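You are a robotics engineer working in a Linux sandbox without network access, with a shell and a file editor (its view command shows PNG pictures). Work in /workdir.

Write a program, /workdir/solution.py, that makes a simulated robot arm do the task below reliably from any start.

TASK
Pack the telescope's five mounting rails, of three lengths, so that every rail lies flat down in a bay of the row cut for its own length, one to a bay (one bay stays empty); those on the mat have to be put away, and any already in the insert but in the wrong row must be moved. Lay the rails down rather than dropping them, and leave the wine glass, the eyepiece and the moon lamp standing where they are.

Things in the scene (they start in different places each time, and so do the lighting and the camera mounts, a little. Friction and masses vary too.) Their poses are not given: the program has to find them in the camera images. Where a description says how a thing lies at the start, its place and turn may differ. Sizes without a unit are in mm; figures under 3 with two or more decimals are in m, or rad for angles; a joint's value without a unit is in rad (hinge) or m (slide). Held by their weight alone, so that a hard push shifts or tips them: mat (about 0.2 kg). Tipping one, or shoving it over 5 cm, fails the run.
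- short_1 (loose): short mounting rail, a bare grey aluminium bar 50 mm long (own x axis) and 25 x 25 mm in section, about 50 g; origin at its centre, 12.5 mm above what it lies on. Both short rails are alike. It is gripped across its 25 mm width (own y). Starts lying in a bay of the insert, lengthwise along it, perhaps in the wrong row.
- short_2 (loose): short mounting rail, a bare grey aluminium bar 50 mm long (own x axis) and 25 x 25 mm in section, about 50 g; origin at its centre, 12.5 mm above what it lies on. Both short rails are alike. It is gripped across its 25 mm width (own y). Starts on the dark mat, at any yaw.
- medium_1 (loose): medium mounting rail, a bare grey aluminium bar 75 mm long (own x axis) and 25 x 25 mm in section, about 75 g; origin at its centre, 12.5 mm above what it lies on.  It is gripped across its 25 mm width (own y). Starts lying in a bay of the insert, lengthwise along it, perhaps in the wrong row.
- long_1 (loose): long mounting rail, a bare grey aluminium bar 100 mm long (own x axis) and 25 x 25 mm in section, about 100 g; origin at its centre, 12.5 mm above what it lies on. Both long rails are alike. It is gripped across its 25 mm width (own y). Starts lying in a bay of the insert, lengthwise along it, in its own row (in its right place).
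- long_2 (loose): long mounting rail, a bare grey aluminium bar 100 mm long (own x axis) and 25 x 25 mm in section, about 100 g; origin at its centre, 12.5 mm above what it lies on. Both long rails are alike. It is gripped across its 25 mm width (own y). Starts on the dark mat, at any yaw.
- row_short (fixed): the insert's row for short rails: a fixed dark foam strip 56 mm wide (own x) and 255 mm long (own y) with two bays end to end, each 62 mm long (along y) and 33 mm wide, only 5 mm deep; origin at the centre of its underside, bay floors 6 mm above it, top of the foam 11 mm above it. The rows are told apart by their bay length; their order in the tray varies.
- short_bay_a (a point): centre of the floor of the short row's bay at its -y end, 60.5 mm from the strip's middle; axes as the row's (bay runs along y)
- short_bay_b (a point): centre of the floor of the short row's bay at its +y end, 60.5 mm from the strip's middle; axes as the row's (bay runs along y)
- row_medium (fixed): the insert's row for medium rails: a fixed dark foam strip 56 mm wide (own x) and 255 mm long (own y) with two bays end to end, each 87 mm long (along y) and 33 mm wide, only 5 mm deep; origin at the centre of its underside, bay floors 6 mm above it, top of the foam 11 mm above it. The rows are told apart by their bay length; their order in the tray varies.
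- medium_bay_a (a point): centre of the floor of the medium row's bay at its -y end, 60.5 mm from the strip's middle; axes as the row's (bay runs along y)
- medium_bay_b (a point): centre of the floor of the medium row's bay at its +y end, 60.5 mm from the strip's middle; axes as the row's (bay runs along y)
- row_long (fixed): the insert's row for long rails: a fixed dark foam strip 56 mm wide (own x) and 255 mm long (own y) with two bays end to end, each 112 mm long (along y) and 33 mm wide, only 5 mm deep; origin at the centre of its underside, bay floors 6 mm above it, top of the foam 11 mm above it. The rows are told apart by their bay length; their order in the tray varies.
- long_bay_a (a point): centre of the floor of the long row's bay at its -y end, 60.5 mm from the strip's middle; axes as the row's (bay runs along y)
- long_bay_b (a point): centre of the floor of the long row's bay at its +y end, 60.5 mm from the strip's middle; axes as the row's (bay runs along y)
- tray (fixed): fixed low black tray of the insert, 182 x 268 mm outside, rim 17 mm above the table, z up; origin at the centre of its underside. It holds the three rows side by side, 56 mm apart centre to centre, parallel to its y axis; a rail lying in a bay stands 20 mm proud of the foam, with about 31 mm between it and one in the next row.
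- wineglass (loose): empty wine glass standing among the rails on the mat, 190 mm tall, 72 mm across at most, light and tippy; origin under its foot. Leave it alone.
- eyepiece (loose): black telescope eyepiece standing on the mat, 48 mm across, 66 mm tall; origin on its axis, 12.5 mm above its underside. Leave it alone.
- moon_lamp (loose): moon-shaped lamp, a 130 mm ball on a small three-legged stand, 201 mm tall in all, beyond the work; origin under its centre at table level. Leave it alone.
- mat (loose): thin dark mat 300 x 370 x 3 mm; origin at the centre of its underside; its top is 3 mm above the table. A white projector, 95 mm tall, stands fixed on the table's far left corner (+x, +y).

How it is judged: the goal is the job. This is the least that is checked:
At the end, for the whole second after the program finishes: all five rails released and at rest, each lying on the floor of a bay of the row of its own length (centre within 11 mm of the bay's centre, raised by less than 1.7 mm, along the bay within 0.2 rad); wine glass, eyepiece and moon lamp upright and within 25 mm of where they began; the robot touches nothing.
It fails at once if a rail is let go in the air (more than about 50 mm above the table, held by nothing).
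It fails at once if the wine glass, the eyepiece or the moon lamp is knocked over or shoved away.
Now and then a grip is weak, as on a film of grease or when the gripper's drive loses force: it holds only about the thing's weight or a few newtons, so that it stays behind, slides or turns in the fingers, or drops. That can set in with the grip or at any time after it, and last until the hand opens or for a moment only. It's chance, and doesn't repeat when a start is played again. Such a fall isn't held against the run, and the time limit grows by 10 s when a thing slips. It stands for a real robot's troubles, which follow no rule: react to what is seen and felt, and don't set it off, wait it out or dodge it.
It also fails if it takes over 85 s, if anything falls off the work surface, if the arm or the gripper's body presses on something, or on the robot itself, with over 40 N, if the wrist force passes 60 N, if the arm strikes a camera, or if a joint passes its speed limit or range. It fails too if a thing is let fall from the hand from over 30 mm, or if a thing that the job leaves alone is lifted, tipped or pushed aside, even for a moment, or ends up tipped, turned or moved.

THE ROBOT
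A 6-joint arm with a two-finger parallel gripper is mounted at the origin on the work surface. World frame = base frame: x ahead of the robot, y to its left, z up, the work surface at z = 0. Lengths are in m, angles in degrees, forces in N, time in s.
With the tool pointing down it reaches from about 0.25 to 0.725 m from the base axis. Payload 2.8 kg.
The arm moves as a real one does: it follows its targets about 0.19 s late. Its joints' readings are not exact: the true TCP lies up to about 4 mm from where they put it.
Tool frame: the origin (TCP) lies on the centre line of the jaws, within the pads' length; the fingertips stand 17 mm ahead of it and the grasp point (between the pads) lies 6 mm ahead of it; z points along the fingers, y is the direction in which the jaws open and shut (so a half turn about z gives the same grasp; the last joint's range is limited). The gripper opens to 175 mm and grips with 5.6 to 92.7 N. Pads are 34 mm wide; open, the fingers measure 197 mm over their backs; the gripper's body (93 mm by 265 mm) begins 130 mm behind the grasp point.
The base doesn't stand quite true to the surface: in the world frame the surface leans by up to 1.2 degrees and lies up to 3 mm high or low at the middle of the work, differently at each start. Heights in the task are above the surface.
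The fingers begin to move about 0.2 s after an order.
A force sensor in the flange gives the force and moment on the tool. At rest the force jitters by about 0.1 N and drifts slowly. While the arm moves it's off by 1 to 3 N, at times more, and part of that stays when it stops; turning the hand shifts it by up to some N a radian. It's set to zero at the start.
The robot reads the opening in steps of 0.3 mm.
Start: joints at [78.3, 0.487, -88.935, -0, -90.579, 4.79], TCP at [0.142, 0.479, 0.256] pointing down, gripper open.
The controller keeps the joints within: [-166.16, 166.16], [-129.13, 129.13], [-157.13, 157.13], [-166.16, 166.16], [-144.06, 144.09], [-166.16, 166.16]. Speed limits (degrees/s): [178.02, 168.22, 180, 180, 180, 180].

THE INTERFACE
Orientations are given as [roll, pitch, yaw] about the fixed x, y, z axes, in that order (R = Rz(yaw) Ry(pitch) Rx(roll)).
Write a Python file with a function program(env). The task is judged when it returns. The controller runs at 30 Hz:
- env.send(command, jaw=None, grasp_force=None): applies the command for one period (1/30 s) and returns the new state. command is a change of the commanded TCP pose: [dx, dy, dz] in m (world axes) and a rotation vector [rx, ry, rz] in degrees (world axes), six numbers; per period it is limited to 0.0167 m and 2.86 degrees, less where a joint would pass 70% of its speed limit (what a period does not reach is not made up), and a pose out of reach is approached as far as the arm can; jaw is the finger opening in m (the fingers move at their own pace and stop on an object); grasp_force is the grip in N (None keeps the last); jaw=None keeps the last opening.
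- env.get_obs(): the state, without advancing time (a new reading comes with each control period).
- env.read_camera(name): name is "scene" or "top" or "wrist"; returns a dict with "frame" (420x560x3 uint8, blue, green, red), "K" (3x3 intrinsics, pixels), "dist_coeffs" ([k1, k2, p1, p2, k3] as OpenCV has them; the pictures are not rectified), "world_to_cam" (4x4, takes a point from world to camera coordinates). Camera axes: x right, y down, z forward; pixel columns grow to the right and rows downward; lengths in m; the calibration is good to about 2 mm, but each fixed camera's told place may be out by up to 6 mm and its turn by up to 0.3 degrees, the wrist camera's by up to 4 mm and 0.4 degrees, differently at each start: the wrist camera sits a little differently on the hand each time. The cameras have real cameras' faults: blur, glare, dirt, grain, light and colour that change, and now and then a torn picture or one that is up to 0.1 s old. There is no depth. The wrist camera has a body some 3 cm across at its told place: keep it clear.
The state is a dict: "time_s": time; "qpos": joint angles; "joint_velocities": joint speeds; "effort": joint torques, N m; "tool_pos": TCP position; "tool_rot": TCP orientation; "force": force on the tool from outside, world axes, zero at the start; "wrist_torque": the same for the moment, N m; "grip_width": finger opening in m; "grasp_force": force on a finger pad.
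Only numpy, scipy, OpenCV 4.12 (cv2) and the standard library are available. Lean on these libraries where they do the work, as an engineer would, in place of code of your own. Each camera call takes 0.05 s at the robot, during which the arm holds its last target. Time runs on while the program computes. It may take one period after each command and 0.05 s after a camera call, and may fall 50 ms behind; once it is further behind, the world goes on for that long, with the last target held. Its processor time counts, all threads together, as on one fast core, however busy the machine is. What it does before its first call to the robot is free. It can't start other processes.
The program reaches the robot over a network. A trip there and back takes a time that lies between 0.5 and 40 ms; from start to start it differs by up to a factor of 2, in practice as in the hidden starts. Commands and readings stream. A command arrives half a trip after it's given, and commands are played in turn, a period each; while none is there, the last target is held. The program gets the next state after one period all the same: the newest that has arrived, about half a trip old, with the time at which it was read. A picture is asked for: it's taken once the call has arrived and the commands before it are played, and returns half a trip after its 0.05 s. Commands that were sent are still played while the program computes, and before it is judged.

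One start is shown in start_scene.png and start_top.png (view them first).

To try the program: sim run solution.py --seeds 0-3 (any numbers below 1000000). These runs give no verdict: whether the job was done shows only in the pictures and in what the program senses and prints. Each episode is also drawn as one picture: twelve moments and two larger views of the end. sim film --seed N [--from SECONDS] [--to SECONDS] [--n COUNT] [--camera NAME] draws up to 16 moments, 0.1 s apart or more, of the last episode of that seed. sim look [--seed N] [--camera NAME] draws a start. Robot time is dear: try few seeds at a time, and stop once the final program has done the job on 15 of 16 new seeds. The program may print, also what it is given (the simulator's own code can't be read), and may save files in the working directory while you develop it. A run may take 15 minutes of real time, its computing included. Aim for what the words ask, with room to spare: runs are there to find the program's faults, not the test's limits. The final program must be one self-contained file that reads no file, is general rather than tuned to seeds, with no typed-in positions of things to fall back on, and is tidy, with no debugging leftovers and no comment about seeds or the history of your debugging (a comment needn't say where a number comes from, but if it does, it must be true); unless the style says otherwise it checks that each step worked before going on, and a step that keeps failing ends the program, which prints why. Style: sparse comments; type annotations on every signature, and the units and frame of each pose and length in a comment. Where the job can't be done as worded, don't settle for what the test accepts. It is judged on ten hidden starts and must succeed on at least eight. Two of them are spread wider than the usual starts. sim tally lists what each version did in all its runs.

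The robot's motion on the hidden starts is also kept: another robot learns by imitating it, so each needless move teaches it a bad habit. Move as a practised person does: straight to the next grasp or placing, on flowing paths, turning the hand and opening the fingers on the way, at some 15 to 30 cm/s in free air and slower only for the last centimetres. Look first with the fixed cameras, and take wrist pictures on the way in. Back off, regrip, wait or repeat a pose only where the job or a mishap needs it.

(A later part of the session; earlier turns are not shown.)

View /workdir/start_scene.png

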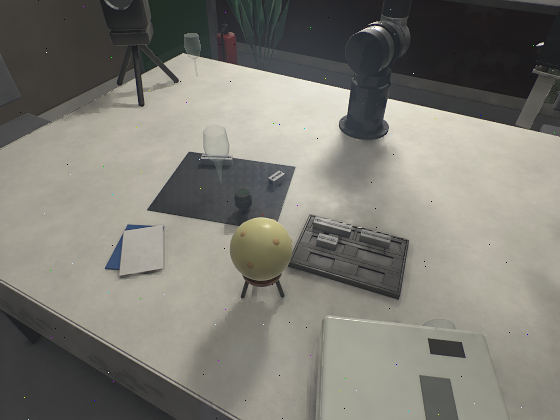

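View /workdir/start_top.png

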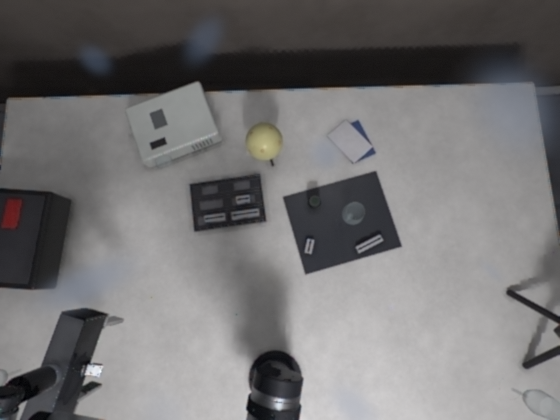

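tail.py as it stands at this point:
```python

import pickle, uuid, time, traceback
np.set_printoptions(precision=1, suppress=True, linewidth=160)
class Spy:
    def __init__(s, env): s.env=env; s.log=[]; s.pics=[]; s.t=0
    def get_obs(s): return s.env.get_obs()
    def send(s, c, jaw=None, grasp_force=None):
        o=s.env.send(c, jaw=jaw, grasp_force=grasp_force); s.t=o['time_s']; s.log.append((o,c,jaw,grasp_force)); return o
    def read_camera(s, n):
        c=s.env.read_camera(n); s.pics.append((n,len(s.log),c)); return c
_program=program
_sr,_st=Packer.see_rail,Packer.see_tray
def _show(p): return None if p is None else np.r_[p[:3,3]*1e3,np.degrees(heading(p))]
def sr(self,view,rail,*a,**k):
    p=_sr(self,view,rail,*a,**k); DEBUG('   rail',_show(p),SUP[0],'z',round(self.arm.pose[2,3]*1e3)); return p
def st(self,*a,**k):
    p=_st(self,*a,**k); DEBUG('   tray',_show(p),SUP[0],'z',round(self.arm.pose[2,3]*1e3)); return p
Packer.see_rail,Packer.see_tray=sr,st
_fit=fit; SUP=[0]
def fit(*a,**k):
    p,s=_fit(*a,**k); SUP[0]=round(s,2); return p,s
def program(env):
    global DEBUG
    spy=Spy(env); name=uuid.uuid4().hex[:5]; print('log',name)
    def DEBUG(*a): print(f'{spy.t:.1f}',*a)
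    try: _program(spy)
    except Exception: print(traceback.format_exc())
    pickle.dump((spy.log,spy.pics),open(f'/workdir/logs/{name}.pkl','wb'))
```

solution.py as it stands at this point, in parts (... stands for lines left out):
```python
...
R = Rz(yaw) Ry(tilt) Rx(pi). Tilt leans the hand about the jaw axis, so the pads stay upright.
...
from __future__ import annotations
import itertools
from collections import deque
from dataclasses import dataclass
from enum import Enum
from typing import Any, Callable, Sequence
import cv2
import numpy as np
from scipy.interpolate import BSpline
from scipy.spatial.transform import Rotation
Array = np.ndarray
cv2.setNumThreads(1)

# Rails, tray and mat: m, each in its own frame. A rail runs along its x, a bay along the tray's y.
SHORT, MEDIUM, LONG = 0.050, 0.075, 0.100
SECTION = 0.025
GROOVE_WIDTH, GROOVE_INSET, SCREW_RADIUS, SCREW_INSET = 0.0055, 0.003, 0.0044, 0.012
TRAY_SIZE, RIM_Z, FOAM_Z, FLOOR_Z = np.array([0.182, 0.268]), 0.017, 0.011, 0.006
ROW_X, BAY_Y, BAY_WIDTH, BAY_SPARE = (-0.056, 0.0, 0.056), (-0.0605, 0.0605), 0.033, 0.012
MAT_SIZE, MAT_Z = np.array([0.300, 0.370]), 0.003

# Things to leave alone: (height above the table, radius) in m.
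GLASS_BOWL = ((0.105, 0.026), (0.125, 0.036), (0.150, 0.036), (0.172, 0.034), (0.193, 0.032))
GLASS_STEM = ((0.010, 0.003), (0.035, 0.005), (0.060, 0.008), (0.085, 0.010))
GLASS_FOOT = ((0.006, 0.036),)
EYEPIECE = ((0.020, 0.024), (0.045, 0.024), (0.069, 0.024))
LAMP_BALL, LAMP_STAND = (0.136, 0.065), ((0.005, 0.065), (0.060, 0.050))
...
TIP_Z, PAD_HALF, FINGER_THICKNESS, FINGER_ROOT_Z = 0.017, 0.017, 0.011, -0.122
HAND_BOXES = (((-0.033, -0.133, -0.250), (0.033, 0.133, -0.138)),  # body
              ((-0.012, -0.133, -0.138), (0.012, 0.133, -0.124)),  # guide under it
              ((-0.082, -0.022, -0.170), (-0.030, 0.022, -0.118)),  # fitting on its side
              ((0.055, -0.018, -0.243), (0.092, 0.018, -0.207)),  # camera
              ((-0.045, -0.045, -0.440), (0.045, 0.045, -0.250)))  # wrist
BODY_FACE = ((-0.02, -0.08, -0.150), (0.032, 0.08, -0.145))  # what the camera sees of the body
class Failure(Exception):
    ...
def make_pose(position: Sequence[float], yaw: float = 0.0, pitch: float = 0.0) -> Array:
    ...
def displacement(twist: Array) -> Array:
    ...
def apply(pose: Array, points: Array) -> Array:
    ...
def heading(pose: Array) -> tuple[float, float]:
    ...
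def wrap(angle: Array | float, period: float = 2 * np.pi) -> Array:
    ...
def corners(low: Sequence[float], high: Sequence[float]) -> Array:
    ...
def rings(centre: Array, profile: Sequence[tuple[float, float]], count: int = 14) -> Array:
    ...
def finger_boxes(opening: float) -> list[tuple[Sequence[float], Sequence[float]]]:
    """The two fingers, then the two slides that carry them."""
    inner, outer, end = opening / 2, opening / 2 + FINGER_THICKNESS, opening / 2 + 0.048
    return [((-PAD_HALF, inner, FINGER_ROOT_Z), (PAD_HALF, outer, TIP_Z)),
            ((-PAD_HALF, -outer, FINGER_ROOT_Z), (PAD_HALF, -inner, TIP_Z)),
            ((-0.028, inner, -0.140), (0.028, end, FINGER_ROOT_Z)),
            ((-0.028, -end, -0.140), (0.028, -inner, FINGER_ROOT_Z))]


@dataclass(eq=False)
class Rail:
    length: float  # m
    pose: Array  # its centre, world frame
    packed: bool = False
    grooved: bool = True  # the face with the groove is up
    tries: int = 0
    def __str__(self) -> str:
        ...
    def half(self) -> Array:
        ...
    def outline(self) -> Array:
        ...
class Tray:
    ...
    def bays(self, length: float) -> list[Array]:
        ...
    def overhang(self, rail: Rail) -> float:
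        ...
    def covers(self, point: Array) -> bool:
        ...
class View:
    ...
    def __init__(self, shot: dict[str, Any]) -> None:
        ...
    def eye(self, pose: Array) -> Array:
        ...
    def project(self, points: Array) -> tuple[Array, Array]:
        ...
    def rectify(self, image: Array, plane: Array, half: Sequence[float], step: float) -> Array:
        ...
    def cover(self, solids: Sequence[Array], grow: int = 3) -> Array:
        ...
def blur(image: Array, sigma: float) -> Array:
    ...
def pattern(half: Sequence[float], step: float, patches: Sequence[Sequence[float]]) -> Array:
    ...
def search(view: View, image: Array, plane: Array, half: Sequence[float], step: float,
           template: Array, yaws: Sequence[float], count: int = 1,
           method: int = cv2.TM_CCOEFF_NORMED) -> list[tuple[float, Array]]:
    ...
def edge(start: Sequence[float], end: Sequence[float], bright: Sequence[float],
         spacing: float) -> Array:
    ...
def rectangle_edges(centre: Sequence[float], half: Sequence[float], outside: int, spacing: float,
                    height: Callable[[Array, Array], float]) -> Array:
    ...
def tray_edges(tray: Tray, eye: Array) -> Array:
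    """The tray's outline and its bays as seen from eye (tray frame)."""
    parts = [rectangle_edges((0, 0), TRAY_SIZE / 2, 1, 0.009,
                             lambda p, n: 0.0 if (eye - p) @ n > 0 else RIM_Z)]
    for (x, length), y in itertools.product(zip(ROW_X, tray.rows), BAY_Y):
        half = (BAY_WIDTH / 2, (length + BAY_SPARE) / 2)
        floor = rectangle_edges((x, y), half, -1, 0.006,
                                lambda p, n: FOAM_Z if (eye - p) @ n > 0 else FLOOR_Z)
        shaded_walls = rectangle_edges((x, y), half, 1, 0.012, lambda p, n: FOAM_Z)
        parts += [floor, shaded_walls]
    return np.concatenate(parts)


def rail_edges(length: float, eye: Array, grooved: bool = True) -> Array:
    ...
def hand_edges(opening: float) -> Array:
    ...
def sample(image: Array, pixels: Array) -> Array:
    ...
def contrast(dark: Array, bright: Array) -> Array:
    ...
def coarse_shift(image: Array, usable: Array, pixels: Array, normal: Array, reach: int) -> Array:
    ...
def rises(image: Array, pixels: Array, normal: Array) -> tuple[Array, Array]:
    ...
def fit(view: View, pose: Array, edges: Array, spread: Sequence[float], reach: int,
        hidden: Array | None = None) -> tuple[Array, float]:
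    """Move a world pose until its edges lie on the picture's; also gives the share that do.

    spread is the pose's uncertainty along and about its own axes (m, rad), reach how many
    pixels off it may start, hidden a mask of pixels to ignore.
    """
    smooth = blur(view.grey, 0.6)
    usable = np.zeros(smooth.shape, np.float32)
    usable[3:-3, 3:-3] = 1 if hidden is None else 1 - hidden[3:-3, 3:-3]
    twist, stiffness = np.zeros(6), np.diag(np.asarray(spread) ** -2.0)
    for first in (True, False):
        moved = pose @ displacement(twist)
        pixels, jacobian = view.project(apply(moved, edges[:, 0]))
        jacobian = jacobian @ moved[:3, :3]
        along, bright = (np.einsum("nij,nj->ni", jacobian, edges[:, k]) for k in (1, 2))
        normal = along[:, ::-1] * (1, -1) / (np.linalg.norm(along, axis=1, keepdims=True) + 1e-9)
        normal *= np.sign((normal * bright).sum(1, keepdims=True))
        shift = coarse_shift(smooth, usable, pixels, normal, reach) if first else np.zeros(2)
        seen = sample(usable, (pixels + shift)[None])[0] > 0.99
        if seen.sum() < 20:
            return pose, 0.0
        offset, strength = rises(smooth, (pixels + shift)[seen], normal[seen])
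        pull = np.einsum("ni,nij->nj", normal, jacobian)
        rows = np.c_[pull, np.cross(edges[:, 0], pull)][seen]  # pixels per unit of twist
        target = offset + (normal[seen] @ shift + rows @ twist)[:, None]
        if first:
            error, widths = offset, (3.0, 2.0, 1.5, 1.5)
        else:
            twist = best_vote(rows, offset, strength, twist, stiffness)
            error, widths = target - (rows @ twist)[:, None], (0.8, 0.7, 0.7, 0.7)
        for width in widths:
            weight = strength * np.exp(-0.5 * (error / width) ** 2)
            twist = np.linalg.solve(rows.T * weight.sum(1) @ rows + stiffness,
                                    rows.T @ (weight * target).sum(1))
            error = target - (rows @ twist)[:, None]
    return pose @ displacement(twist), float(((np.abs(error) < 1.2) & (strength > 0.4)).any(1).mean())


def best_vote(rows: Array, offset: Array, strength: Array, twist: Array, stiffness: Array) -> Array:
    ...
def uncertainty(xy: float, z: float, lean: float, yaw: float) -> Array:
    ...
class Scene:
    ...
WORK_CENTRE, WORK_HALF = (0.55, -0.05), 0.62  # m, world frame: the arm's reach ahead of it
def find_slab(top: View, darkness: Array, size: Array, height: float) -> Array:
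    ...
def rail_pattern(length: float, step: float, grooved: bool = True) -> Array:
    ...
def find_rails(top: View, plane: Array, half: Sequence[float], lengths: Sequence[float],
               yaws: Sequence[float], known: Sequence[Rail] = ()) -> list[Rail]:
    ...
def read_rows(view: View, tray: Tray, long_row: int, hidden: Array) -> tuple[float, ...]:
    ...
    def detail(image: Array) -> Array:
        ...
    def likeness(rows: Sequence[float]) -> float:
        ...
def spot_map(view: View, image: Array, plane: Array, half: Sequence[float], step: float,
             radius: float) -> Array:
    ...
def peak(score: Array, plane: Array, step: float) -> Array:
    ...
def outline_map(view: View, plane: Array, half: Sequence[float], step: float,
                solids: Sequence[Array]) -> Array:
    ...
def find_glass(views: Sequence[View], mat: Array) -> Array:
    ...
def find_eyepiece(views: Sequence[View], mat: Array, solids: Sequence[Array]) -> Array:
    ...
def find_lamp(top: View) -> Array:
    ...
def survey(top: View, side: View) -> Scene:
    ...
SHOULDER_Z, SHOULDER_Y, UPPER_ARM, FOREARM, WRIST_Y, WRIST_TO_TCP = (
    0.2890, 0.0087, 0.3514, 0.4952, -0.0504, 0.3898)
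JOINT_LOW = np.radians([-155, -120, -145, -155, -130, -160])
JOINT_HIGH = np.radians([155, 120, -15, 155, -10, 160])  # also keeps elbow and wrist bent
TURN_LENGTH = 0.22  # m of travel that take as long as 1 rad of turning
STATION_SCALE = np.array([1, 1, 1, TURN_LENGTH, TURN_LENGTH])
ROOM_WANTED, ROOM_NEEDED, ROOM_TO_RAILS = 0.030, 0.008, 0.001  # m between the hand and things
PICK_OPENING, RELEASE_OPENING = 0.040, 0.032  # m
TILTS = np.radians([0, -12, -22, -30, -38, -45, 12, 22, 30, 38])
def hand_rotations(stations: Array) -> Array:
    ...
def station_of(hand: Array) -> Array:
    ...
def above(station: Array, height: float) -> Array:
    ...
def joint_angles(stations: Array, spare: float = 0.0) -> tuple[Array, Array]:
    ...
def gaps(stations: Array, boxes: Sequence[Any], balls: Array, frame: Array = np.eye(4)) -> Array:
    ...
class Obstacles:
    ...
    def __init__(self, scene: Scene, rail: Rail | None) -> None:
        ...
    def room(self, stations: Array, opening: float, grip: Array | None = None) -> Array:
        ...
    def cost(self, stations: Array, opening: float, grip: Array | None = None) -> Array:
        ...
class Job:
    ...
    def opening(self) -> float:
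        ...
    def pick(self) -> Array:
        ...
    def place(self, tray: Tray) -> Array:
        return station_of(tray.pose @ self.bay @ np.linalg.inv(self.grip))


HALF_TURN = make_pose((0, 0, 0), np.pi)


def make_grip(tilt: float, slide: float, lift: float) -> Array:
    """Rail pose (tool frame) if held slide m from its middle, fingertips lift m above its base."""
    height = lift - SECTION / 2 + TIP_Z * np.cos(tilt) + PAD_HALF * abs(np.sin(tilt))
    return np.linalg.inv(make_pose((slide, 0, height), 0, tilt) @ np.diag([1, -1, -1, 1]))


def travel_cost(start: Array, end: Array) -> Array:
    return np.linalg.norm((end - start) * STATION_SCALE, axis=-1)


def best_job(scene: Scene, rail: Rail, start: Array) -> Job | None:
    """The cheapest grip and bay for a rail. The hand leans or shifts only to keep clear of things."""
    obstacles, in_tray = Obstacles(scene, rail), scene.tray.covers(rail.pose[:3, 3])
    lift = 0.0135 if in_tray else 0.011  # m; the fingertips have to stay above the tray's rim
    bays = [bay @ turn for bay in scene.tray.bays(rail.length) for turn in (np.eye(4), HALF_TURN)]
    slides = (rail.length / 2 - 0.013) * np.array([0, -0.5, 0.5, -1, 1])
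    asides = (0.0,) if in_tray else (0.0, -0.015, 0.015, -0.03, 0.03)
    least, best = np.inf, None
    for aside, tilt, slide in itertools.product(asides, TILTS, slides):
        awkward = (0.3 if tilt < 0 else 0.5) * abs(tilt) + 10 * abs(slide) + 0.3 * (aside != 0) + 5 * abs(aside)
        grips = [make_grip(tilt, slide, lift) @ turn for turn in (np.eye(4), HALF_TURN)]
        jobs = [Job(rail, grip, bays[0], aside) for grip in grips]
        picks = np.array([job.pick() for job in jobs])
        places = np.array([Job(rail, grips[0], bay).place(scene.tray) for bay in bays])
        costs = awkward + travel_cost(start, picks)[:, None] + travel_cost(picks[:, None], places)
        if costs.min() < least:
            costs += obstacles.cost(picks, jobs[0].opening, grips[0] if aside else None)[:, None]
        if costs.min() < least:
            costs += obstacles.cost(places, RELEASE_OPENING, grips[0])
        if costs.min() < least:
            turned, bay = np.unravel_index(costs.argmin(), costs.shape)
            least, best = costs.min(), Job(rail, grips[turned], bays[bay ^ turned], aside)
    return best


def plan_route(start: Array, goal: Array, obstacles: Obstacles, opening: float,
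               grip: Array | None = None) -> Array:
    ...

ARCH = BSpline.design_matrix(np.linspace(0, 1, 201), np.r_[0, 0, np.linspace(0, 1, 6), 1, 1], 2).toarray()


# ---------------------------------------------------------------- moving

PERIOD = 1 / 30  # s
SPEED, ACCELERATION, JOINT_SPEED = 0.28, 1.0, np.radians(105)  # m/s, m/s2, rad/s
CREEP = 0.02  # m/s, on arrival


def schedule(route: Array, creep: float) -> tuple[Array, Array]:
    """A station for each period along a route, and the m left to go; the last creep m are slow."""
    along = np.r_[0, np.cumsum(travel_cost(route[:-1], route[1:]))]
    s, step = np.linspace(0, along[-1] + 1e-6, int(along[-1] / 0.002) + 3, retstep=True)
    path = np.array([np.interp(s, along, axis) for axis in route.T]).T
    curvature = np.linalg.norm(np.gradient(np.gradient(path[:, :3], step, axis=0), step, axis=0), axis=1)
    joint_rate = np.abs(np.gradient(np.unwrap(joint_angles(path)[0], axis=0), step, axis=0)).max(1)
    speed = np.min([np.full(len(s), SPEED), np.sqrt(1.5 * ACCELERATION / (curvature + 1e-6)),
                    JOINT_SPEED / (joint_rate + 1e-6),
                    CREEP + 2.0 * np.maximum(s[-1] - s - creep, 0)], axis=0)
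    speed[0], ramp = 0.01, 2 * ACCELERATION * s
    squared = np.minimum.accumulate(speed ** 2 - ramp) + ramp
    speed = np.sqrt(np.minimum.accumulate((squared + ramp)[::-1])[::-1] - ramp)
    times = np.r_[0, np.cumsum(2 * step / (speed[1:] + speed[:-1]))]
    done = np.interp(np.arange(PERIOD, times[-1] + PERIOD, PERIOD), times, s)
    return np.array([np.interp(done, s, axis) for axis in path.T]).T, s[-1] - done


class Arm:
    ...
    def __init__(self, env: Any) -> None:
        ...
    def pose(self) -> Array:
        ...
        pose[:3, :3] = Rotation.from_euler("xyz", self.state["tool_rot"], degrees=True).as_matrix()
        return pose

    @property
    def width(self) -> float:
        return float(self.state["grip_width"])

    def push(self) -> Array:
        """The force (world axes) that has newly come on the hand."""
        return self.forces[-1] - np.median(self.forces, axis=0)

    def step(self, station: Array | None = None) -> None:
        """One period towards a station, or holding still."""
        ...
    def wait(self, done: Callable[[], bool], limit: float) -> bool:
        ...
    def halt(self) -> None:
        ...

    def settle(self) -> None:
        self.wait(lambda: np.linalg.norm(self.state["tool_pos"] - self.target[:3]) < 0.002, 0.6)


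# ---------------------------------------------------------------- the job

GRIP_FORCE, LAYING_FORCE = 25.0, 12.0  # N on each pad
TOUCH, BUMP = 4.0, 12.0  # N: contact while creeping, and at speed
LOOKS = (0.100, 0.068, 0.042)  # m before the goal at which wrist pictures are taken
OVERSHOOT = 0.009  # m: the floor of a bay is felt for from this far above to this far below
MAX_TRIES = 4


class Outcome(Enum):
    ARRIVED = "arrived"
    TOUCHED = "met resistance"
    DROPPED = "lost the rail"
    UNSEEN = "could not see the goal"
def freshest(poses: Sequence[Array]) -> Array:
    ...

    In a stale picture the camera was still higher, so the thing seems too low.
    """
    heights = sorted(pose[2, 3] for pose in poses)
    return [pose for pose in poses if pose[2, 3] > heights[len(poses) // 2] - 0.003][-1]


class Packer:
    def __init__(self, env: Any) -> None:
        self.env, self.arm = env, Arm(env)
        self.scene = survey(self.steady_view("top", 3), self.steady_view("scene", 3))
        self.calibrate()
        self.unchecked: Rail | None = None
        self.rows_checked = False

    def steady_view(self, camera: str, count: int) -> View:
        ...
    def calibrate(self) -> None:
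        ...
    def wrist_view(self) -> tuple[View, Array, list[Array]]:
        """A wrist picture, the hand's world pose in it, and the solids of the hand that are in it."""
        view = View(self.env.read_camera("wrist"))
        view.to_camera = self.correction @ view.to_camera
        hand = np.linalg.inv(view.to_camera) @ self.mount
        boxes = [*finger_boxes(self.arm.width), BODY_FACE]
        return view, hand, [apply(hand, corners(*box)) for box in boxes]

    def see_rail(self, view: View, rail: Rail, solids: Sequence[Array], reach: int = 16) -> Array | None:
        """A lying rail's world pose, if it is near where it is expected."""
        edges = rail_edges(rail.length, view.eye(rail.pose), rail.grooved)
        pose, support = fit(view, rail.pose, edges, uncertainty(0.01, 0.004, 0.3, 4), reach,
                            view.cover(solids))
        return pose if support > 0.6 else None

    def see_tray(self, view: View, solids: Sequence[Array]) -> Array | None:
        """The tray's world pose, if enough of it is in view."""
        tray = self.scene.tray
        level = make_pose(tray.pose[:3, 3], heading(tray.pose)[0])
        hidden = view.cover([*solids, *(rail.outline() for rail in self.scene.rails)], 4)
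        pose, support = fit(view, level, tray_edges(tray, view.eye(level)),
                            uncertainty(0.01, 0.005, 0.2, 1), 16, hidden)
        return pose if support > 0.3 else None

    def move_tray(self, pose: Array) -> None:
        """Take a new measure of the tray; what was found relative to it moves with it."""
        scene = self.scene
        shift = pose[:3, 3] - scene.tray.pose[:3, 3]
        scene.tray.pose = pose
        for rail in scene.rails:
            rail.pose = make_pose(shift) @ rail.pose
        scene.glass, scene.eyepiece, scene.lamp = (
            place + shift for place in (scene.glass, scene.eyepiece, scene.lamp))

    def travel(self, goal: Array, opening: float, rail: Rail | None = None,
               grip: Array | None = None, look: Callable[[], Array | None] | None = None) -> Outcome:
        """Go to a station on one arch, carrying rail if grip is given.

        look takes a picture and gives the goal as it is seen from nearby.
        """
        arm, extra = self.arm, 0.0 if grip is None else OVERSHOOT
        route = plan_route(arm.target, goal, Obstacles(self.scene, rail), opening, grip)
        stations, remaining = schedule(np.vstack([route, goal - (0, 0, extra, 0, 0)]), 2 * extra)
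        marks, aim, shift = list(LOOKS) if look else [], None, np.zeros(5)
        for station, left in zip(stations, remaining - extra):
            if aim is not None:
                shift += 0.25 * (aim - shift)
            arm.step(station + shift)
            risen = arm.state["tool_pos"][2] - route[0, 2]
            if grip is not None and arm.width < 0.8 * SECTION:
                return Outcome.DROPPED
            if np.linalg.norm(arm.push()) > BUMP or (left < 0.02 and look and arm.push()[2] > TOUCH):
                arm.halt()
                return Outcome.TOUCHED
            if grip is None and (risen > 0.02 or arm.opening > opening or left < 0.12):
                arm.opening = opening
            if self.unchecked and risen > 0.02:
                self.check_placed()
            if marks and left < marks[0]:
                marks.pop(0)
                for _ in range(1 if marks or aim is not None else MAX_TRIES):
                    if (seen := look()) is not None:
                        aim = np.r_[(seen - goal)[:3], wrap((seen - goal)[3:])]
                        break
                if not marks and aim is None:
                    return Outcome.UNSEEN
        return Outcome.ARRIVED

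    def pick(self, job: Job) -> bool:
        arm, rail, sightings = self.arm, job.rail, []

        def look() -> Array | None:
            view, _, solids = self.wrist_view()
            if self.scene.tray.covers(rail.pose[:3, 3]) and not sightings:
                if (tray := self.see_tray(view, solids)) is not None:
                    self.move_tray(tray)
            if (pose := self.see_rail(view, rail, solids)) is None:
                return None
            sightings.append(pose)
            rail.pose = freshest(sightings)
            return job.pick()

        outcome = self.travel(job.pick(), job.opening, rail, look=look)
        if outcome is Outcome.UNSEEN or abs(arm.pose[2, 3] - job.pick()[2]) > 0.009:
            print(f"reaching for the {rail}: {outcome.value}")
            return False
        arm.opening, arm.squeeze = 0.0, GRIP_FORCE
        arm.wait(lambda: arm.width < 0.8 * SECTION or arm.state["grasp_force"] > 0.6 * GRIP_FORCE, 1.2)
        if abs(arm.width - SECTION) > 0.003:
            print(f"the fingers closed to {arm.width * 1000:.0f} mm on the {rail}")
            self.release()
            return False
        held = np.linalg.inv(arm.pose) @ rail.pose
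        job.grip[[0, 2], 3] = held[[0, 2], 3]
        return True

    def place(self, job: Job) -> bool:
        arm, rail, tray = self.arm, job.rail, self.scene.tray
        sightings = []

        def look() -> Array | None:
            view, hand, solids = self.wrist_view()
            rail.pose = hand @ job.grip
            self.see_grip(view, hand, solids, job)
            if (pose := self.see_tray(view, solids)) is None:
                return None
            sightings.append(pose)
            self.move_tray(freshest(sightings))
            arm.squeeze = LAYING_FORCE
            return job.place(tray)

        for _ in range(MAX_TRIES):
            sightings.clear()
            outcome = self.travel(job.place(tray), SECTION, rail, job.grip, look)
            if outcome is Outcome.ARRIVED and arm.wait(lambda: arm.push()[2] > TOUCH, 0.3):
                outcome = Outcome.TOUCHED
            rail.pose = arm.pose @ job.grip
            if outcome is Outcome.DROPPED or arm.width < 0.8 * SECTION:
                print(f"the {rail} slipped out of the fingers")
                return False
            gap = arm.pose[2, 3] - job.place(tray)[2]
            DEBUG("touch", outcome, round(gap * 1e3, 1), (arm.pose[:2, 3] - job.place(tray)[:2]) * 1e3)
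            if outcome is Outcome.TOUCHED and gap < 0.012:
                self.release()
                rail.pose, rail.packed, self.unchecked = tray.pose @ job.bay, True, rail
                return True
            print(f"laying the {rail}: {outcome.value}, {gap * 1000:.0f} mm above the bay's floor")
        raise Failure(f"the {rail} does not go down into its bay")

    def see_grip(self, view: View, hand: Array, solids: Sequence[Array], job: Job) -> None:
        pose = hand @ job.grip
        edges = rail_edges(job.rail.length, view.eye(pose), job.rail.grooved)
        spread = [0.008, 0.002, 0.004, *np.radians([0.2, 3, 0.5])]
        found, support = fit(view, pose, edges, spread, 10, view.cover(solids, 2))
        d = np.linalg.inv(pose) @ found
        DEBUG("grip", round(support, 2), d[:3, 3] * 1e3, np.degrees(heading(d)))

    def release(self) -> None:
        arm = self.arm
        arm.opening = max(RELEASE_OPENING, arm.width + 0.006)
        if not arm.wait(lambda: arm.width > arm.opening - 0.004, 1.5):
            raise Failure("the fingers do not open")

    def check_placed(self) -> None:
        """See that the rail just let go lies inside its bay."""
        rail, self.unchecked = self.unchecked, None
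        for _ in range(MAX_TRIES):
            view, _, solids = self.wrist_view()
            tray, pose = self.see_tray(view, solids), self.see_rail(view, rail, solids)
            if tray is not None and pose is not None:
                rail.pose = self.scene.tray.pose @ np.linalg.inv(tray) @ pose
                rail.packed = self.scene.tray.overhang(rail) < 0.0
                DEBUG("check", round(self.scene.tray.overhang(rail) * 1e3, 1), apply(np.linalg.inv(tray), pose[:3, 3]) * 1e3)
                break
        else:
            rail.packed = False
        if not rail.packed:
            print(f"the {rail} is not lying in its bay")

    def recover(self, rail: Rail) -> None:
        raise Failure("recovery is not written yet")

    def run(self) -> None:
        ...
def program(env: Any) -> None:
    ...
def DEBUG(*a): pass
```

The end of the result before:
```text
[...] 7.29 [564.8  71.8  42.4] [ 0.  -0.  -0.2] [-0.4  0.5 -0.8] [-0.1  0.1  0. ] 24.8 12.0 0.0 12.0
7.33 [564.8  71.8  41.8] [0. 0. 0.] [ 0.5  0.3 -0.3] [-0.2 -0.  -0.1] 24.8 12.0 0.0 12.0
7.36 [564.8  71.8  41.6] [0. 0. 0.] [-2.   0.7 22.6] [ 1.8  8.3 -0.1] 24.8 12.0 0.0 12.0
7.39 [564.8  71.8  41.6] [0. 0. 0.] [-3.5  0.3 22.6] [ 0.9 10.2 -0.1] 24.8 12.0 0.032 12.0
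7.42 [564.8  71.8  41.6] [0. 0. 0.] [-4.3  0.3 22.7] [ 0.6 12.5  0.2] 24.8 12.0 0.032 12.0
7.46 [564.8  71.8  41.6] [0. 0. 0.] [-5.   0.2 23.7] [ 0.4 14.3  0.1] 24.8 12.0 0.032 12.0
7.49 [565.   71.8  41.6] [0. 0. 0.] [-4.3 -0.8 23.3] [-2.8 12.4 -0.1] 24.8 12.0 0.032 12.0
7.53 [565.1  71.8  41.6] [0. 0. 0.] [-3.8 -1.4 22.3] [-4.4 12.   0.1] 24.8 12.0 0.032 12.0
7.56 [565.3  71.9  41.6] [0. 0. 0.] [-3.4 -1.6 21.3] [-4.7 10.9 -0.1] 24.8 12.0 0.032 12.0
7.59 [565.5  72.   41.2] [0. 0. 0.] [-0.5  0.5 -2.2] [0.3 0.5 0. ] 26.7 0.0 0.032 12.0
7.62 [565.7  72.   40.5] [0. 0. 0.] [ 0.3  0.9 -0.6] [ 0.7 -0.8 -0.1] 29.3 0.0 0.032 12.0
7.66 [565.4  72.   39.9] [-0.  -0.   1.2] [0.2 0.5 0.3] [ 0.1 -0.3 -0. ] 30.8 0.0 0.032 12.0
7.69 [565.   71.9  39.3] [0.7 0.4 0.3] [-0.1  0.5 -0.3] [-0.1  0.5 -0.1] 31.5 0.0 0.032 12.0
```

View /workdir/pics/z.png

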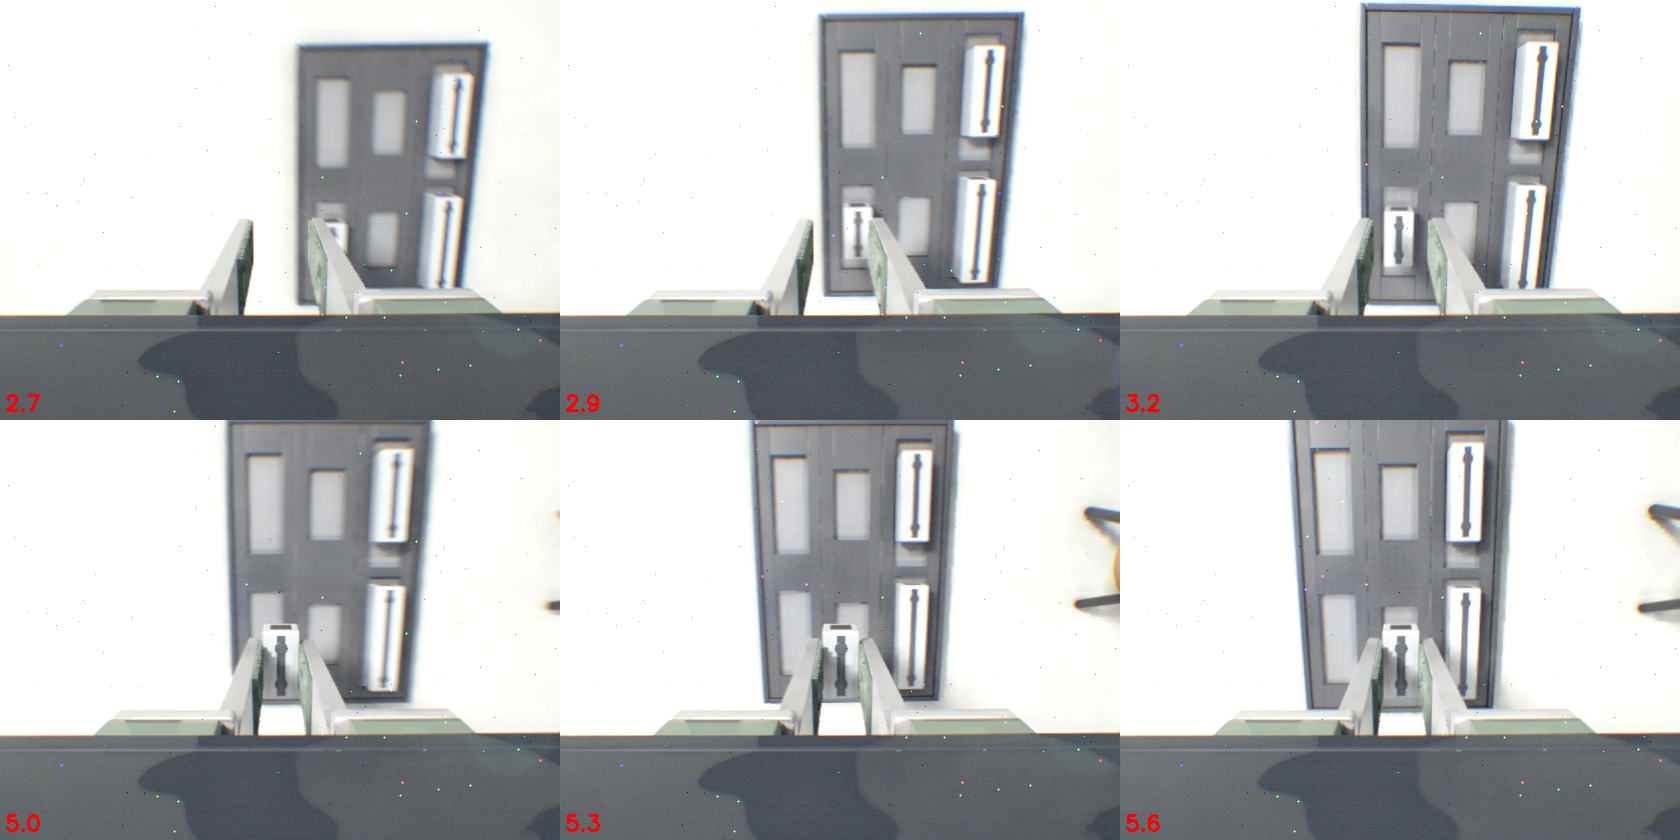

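```bash
cd /workdir; cat > t6.py <<'E'
import sys,pickle,numpy as np,cv2,solution as S
np.set_printoptions(precision=1,suppress=True,linewidth=160)
log,pics=pickle.load(open(f'logs/55ebd.pkl','rb'))
class E:
    i=0
    def get_obs(s): return pickle.load(open('data/s0.pkl','rb'))['obs']
    def read_camera(s,n): s.i+=1; return pics[s.i-1][2]
e=E();P=S.Packer(e);print(P.scene.tray.pose[:3,3]*1e3,P.correction[:3,3]*1e3)
ims=[]
for k in (9,12):
    e.i=k;P.arm.state=log[pics[k][1]-1][0];v,h,so=P.wrist_view()
    p=P.see_tray(v,so);print(p[:3,3]*1e3)
    for r in P.scene.rails[:3]:
        q=P.see_rail(v,r,so);print('  ',None if q is None else q[:3,3]*1e3)
    im=cv2.resize((255*(v.colour/255)**.8).astype(np.uint8)[:310,160:480],None,fx=3,fy=3,interpolation=cv2.INTER_CUBIC)
    ed=S.tray_edges(P.scene.tray,v.eye(p))
    for u in (v.project(S.apply(p,ed[:,0]))[0]-[160,0]+.5)*3-.5: cv2.circle(im,tuple(np.rint(u).astype(int).tolist()),1,(0,0,255),-1)
    ims.append(im);print(v.grey[100,160:480].astype(int))
cv2.imwrite('pics/z.png',np.hstack(ims))
E
python3 t6.py
```

View /workdir/pics/z.png

```text
[586.4 130.6   0. ] [ 2.   2.8 -1.7]
[579.  129.    5.8]
   [616.5  53.1  20.6]
   [650.8 176.6  23.3]
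   [507.4  86.3  21.7]
[255 255 255 255 255 255 255 255 255 255 255 255 255 255 255 255 255 255 255 255 255 255 255 255 255 255 255 255 255 255 255 255 255 255 255 255 255 255 255
 255 255 255 255 255 255 255 255 255 255 255 255 255 255 255 255 255 255 255 255 255 255 255 255 255 255 255 255 255 255 255 255 255 255 255 252 248 245 248
 246 220 161 116 111 103  94  68  36  43  94 116 115 119 119 118 120 120 118 116 119 111 102  90  87  93 127 163 178 187 192 197 197 196 193 191 192 194 193
 197 196 191 196 193 196 194 192 190 192 193 191 192 190 186 187 181 177 166 164 163 161 141 118 111 106 105 107 107 103 106 102  99 102 100  94  93 100  99
  99 102 103 102 102 102 101  98  99 102  93  89  99 120 153 166 179 184 189 190 193 189 191 193 191 194 194 191 191 192 193 194 193 192 187 190 190 184 185
 187 184 181 179 165 154 154 148 129 100  99  98  98 101 100  98  96 100 102  95  98  95  83  79  88  92  83  86  85  81  81  80  74  79  77  75  57  79 150
 176 179 184 189 191 197 203 210 235 254 255 252 252 254 252 254 252 252 255 254 218 114  75  77  79  77  88 135 235 255 255 255 255 255 255 255 255 251 190
  73  25  31  47  66  74  77  80  68  47  34  60  72  73  72  74  87 112 152 165 183 222 246 255 255 255 255 255 255 255 255 255 255 255 255 255 255 255 255
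 255 255 255 255 255 255 255 255]
[581.6 129.3  10.2]
   [615.6  53.7  22.3]
   [650.4 177.2  23.7]
   None
[255 255 255 255 255 255 255 255 255 255 255 250 232 184 139 120 116 105  80  47  61  98 126 137 140 138 140 133 137 133 142 139 129 111  86  74  77  99 134
 168 191 199 205 204 200 203 204 204 206 207 207 206 209 206 206 209 209 206 205 207 205 203 203 204 204 199 191 183 176 173 173 167 148 127 124 122 121 121
 122 121 125 124 125 122 109  95 105 119 119 115 118 113 109 111 113 118 118 119 111 103  88  81 111 146 173 189 192 196 194 194 194 197 194 194 194 198 198
 193 194 197 194 194 193 191 192 196 193 192 193 196 189 181 167 163 161 161 161 154 126 107 111 111 106 103 103 106 101  98 100  99  92  99  93  89  88  87
  85  87  87  83  88  85  79  64  41  56 132 180 193 199 228 255 255 255 255 254 255 255 255 255 255 252 206 124  89  83  86  85 109 186 243 255 255 255 255
 254 254 255 255 252 207 108  50  31  33  35  40  44  49  47  62  74  77  73  60  36  44  75  80  76  73  70  79  92  98 101 109 121 153 211 245 255 255 255
 255 255 255 255 255 255 255 255 255 255 255 255 255 255 255 255 255 255 255 255 255 255 255 255 255 255 255 255 255 255 255 255 255 255 255 255 255 255 255
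 255 255 255 255 255 255 255 255 255 255 255 255 255 255 255 255 255 255 255 255 255 255 255 255 255 255 255 255 255 255 255 255 255 255 255 255 255 255 255
 255 255 255 255 255 255 255 255]
```

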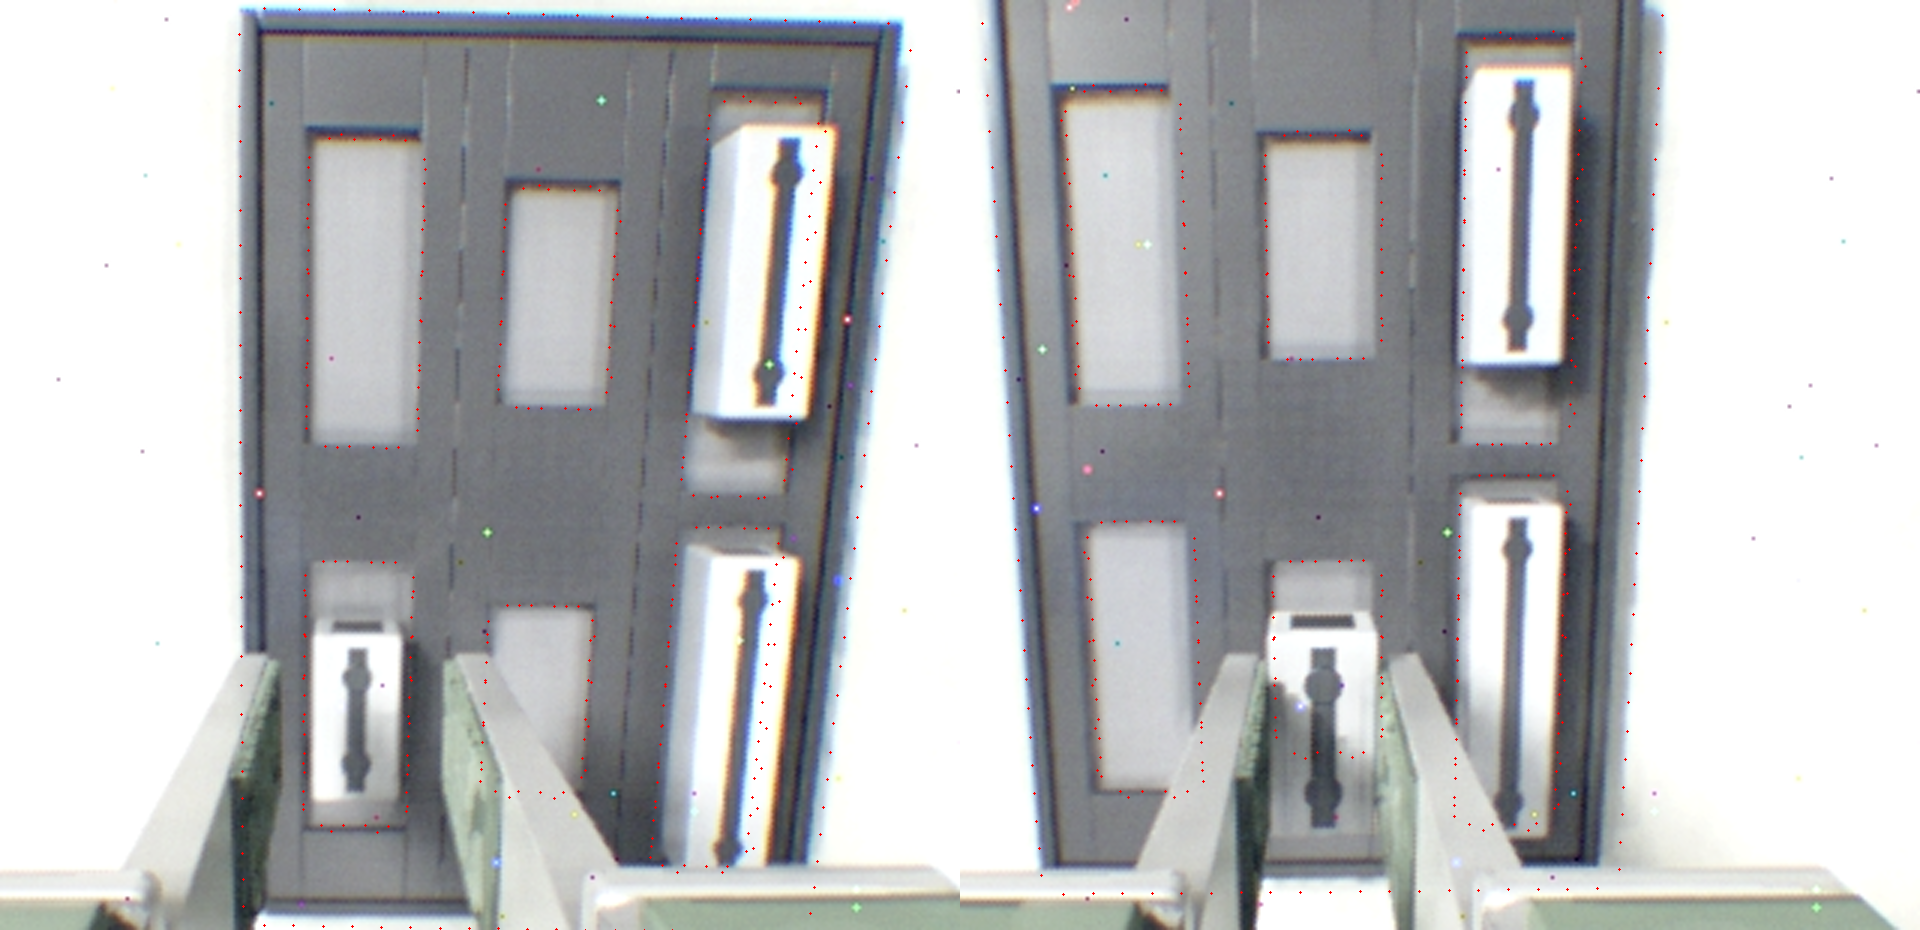

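```bash
cd /workdir; python3 - <<'E'
s=open('/workdir/solution.py').read()
s=s.replace('''    parts = [rectangle_edges((0, 0), TRAY_SIZE / 2, 1, 0.009,
                             lambda p, n: 0.0 if (eye - p) @ n > 0 else RIM_Z)]
''','''    parts = [rectangle_edges((0, 0), TRAY_SIZE / 2, 1, 0.016,
                             lambda p, n: 0.0 if (eye - p) @ n > 0 else RIM_Z),
             rectangle_edges((0, 0), TRAY_SIZE / 2 - RIM_WIDTH, 1, 0.006, lambda p, n: RIM_Z)]
''').replace("The tray's outline and its bays as seen","The tray's outline, the inside of its rim and its bays as seen")
s=s.replace("TRAY_SIZE, RIM_Z, FOAM_Z, FLOOR_Z = np.array([0.182, 0.268]), 0.017, 0.011, 0.006","TRAY_SIZE, RIM_WIDTH = np.array([0.182, 0.268]), 0.006\nRIM_Z, FOAM_Z, FLOOR_Z = 0.017, 0.011, 0.006")
s=s.replace('''        hidden: Array | None = None) -> tuple[Array, float]:''','''        hidden: Array | None = None, in_view: float = 0.0) -> tuple[Array, float]:''')
s=s.replace('''hidden a mask of pixels to ignore.''','''hidden a mask of pixels to ignore, in_view the share of the edges
    that must show.''')
s=s.replace("        if seen.sum() < 20:","        if seen.sum() < max(20, in_view * len(seen)):")
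s=s.replace("twist, stiffness = np.zeros(6), np.diag(np.asarray(spread) ** -2.0)","twist, stiffness = np.zeros(6), np.diag(np.asarray(spread) ** -2.0)")
s=s.replace('''    lift = 0.0135 if in_tray else 0.011  # m; the fingertips have to stay above the tray's rim
''','').replace("def make_grip(tilt: float, slide: float, lift: float)","def make_grip(tilt: float, slide: float)").replace('''"""Rail pose (tool frame) if held slide m from its middle, fingertips lift m above its base."""
    height = lift - SECTION''','''"""The pose (tool frame) of a rail held slide m from its middle."""
    height = TIP_LIFT - SECTION''').replace("make_grip(tilt, slide, lift)","make_grip(tilt, slide)")
s=s.replace("TILTS =","TIP_LIFT = 0.0135  # m from a rail's base to the fingertips, which keeps them above the tray's rim\nTILTS =")
s=s.replace("10 * abs(slide) + 0.3 * (aside != 0)","14 * abs(slide) + 0.3 * (aside != 0)")
s=s.replace("0.28, 1.0, np.radians(105)","0.28, 0.8, np.radians(105)").replace("CREEP = 0.02  # m/s, on arrival","CREEP = 0.018  # m/s, on arrival")
s=s.replace("JOINT_SPEED / (joint_rate + 1e-6),\n","JOINT_SPEED / (joint_rate + 1e-6), 2 * CREEP + 5.0 * s,\n").replace("CREEP + 2.0 * np.max","CREEP + 2.3 * np.max")
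a=s.index('GRIP_FORCE, LAYING_FORCE =');b=s.index('class Packer')
s=s[:a]+'''GRIP_FORCE, LAYING_FORCE = 16.0, 8.0  # N on each pad; the light grip caps the force of touchdown
TOUCH, BUMP = 3.0, 12.0  # N: contact while creeping, and at speed
LOOKS = (0.075, 0.048, 0.028)  # m before the goal at which wrist pictures are taken
FEEL = 0.005  # m: the floor of a bay is felt for from this far above to this far below
AGREEMENT = np.array([0.003, 0.003, 0.004, 0.04, 0.1])  # between two sightings of a station
MAX_TRIES = 4


class Outcome(Enum):
    ARRIVED = "arrived"
    TOUCHED = "met resistance"
    DROPPED = "lost the rail"
    UNSEEN = "could not see the goal"


'''+s[b:]
s=s.replace("        self.rows_checked = False\n","")
a=s.index('    def see_rail');b=s.index('    def see_tray')
s=s[:a]+'''    def see_rail(self, view: View, rail: Rail, solids: Sequence[Array]) -> tuple[Array | None, float]:
        """A lying rail's world pose, if it is near where it is expected, and how well it fits."""
        spread = uncertainty(0.01, 0.004, 0.3, 4)
        if rail.fallen:  # it may lie aslant on something
            spread[[2, 4]] = 0.008, 0.15
        start = make_pose(rail.pose[:3, 3], *heading(rail.pose))
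        pose, support = fit(view, start, rail_edges(rail.length, view.eye(start), rail.grooved),
                            spread, 16, view.cover(solids), 0.55)
        return pose if support > 0.6 else None, support

'''+s[b:]
s=s.replace("    grooved: bool = True  # the face with the groove is up\n","    fallen: bool = False\n    grooved: bool = True  # the face with the groove is up\n")
s=s.replace("16, hidden)\n        return pose if support > 0.3","16, hidden, 0.12)\n        return pose if support > 0.3")
a=s.index('    def travel');b=s.index('    def run')
s=s[:a]+'''    def travel(self, goal: Array, opening: float, rail: Rail | None = None, grip: Array | None = None,
               look: Callable[[], Array | None] | None = None) -> Outcome:
        """Go to a station on one arch. With a grip, carry the rail and feel for the floor.

        look takes a picture on the way in and gives the goal as seen from there.
        """
        arm, feel = self.arm, 0.0 if grip is None else FEEL
        route = plan_route(arm.target, goal, Obstacles(self.scene, rail), opening, grip)
        stations, remaining = schedule(np.vstack([route, goal - (0, 0, feel, 0, 0)]), 2 * feel)
        marks, errors, shift = list(LOOKS) if look else [], [], np.zeros(5)

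        def confirmed() -> bool:
            """Take a picture; a stale or misread one does not agree with another."""
            if (seen := look()) is None:
                return False
            errors.append(np.r_[(seen - goal)[:3], wrap((seen - goal)[3:])])
            return any((np.abs(errors[-1] - error) < AGREEMENT).all() for error in errors[:-1])

        arm.forces.clear()
        for station, left in zip(stations, remaining - feel):
            if errors:
                shift += 0.25 * (errors[-1] - shift)
            arm.step(station + shift)
            risen, near = arm.state["tool_pos"][2] - route[0, 2], look is not None and left < 0.015
            if grip is not None and arm.empty:
                return Outcome.DROPPED
            if np.linalg.norm(arm.push()) > BUMP or (near and arm.push()[2] > TOUCH):
                arm.halt()
                return Outcome.TOUCHED
            if grip is not None:
                arm.squeeze = LAYING_FORCE if left < LOOKS[-1] else GRIP_FORCE
            elif risen > 0.015 or left < LOOKS[0] or arm.opening > opening:
                arm.opening = opening
            if self.unchecked and risen > 0.02:
                self.check_placed()
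            if marks and left < marks[0] and left < remaining[0] / 2:
                marks.pop(0)
                if not any(confirmed() for _ in range(1 if marks else 2 * MAX_TRIES)) and not marks:
                    return Outcome.UNSEEN
        if grip is not None and arm.wait(lambda: arm.push()[2] > TOUCH, 0.3):
            arm.halt()
            return Outcome.TOUCHED
        return Outcome.ARRIVED

    def pick(self, job: Job) -> bool:
        arm, rail, scene = self.arm, job.rail, self.scene

        def look() -> Array | None:
            view, _, solids = self.wrist_view()
            if not self.tray_seen and (tray := self.see_tray(view, solids)) is not None:
                self.move_tray(tray)
            if (pose := self.see_rail(view, rail, solids)[0]) is None:
                return None
            rail.pose = pose
            return job.pick()

        outcome = self.travel(job.pick(), job.opening, rail, look=look)
        if outcome is not Outcome.ARRIVED and arm.pose[2, 3] > job.pick()[2] + 0.004:
            print(f"reaching for the {rail}: {outcome.value}")
            return False
        arm.opening, arm.squeeze = 0.0, GRIP_FORCE
        arm.wait(lambda: arm.empty or (arm.state["grasp_force"] > 1 and arm.width < SECTION + 0.001), 1.2)
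        if abs(arm.width - SECTION) > 0.003:
            print(f"the fingers closed to {arm.width * 1000:.0f} mm on the {rail}")
            self.release()
            return False
        job.grip[[0, 2], 3] = (np.linalg.inv(arm.pose) @ rail.pose)[[0, 2], 3]
        return True

    def place(self, job: Job) -> bool:
        arm, rail, tray = self.arm, job.rail, self.scene.tray

        def look() -> Array | None:
            view, hand, solids = self.wrist_view()
            self.see_grip(view, hand, solids, job)
            if (pose := self.see_tray(view, [*solids, apply(hand @ job.grip, corners(-rail.half, rail.half))], rail)) is None:
                return None
            self.move_tray(pose)
            return job.place(tray)

        for _ in range(MAX_TRIES):
            outcome = self.travel(job.place(tray), SECTION, rail, job.grip, look)
            if arm.empty:
                print(f"the {rail} slipped out of the fingers")
                return False
            gap = arm.pose[2, 3] - job.place(tray)[2]
            DEBUG("touch", outcome, round(gap * 1e3, 1), (arm.pose[:2, 3] - job.place(tray)[:2]) * 1e3)
            if gap < 0.010:
                self.release()
                rail.pose, rail.packed, rail.fallen = tray.pose @ job.bay, True, False
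                self.unchecked = rail
                return True
            print(f"laying the {rail}: {outcome.value}, {gap * 1000:.0f} mm above the bay's floor")
        raise Failure(f"the {rail} does not go down into its bay")

    def see_grip(self, view: View, hand: Array, solids: Sequence[Array], job: Job) -> None:
        pose = hand @ job.grip
        edges = rail_edges(job.rail.length, view.eye(pose), job.rail.grooved)
        spread = [0.008, 0.002, 0.004, *np.radians([0.2, 3, 0.5])]
        found, support = fit(view, pose, edges, spread, 10, view.cover(solids, 2))
        d = np.linalg.inv(pose) @ found
        DEBUG("   grip", round(support, 2), d[:3, 3] * 1e3, np.degrees(heading(d)))

    def release(self) -> None:
        arm = self.arm
        arm.opening = max(RELEASE_OPENING, arm.width + 0.006)
        if not arm.wait(lambda: arm.width > arm.opening - 0.004, 1.5):
            raise Failure("the fingers do not open")

    def check_placed(self) -> None:
        """See that the rail just let go lies inside its bay."""
        rail, self.unchecked = self.unchecked, None
        rail.packed = False
        for _ in range(MAX_TRIES):
            view, _, solids = self.wrist_view()
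            tray, pose = self.see_tray(view, solids), self.see_rail(view, rail, solids)[0]
            if tray is not None and pose is not None:
                rail.pose = self.scene.tray.pose @ np.linalg.inv(tray) @ pose
                DEBUG("check", round(self.scene.tray.overhang(rail) * 1e3, 1), apply(np.linalg.inv(tray), pose[:3, 3]) * 1e3)
                if self.scene.tray.overhang(rail) < 0:
                    rail.packed = True
                    return
        print(f"the {rail} is not lying in its bay")

    def recover(self, rail: Rail) -> None:
        raise Failure("recovery is not written yet")

'''+s[b:]
s=s.replace('''    def see_tray(self, view: View, solids: Sequence[Array]) -> Array | None:''','''    def see_tray(self, view: View, solids: Sequence[Array], held: Rail | None = None) -> Array | None:''').replace("for rail in self.scene.rails)], 4)","for rail in self.scene.rails if rail is not held)], 4)")
s=s.replace("        scene.tray.pose = pose\n","        scene.tray.pose, self.tray_seen = pose, True\n").replace("        self.unchecked: Rail | None = None\n","        self.unchecked: Rail | None = None\n        self.tray_seen = False\n")
s=s.replace('''    def push(self)''','''    @property
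    def empty(self) -> bool:
        return self.width < 0.8 * SECTION

    def push(self)''')
open('/workdir/solution.py','w').write(s)
t=open('tail.py').read()
t=t.replace("_show(p),SUP[0],'z',round(self.arm.pose[2,3]*1e3)); return p\ndef st","_show(p[0]),SUP[0],'z',round(self.arm.pose[2,3]*1e3)); return p\ndef st")
open('tail.py','w').write(t)
t=open('t6.py').read().replace("P.see_rail(v,r,so)","P.see_rail(v,r,so)[0]")
open('t6.py','w').write(t)
E
python3 t6.py | grep -v 255 | head; python3 t3.py 2>/dev/null >/dev/null; sed -i 's/part1 as S/solution as S/; s/S.finger_boxes(w)+.*$/S.finger_boxes(w)+[S.BODY_FACE]]/' t3.py; python3 t3.py 2>/dev/null | grep tray
```

```text
[586.4 130.6   0. ] [ 2.   2.8 -1.7]
[581.8 132.5  -2.3]
   [616.5  53.1  20.6]
   [650.8 176.6  23.3]
   [507.4  86.3  21.7]
 246 220 161 116 111 103  94  68  36  43  94 116 115 119 119 118 120 120 118 116 119 111 102  90  87  93 127 163 178 187 192 197 197 196 193 191 192 194 193
 197 196 191 196 193 196 194 192 190 192 193 191 192 190 186 187 181 177 166 164 163 161 141 118 111 106 105 107 107 103 106 102  99 102 100  94  93 100  99
  99 102 103 102 102 102 101  98  99 102  93  89  99 120 153 166 179 184 189 190 193 189 191 193 191 194 194 191 191 192 193 194 193 192 187 190 190 184 185
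 187 184 181 179 165 154 154 148 129 100  99  98  98 101 100  98  96 100 102  95  98  95  83  79  88  92  83  86  85  81  81  80  74  79  77  75  57  79 150
[578.2 129.8   5.4]
mov tray [554.6 216.   16.9   0.4  -0.5   2.5] 0.48 0.049
mov tray [566.4 217.3   2.7   0.3  -0.6   2.7] 0.43 0.066
mov tray [565.2 211.   10.9  -0.6  -0.4   3. ] 0.39 0.062
tray16 tray [564.8 211.6   1.6   0.   -0.1   3. ] 0.57 0.048
mov tray [564.2 217.8   1.4   0.1  -0.2   3. ] 0.52 0.049
tray09 tray [563.9 215.9   1.2   0.1   0.5   2.9] 0.63 0.062
tray09c tray [563.9 215.7   1.6   0.    0.8   2.9] 0.59 0.049
tray06 tray [564.  214.8   1.2  -0.1   1.    2.7] 0.61 0.049
tilt35 tray [564.  213.1  -0.8  -0.4  -1.3   3.1] 0.67 0.048
tilt-35 tray [565.9 217.7   2.3   0.9  -1.    3.2] 0.7 0.048
yaw0 tray [565.  210.6  13.4   0.2  -0.8   3. ] 0.53 0.047
mat tray [566.8 209.1   0.    0.   -0.    2.7] 0.0 0.032
far tray [566.8 209.1   0.    0.   -0.    2.7] 0.0 0.032
```

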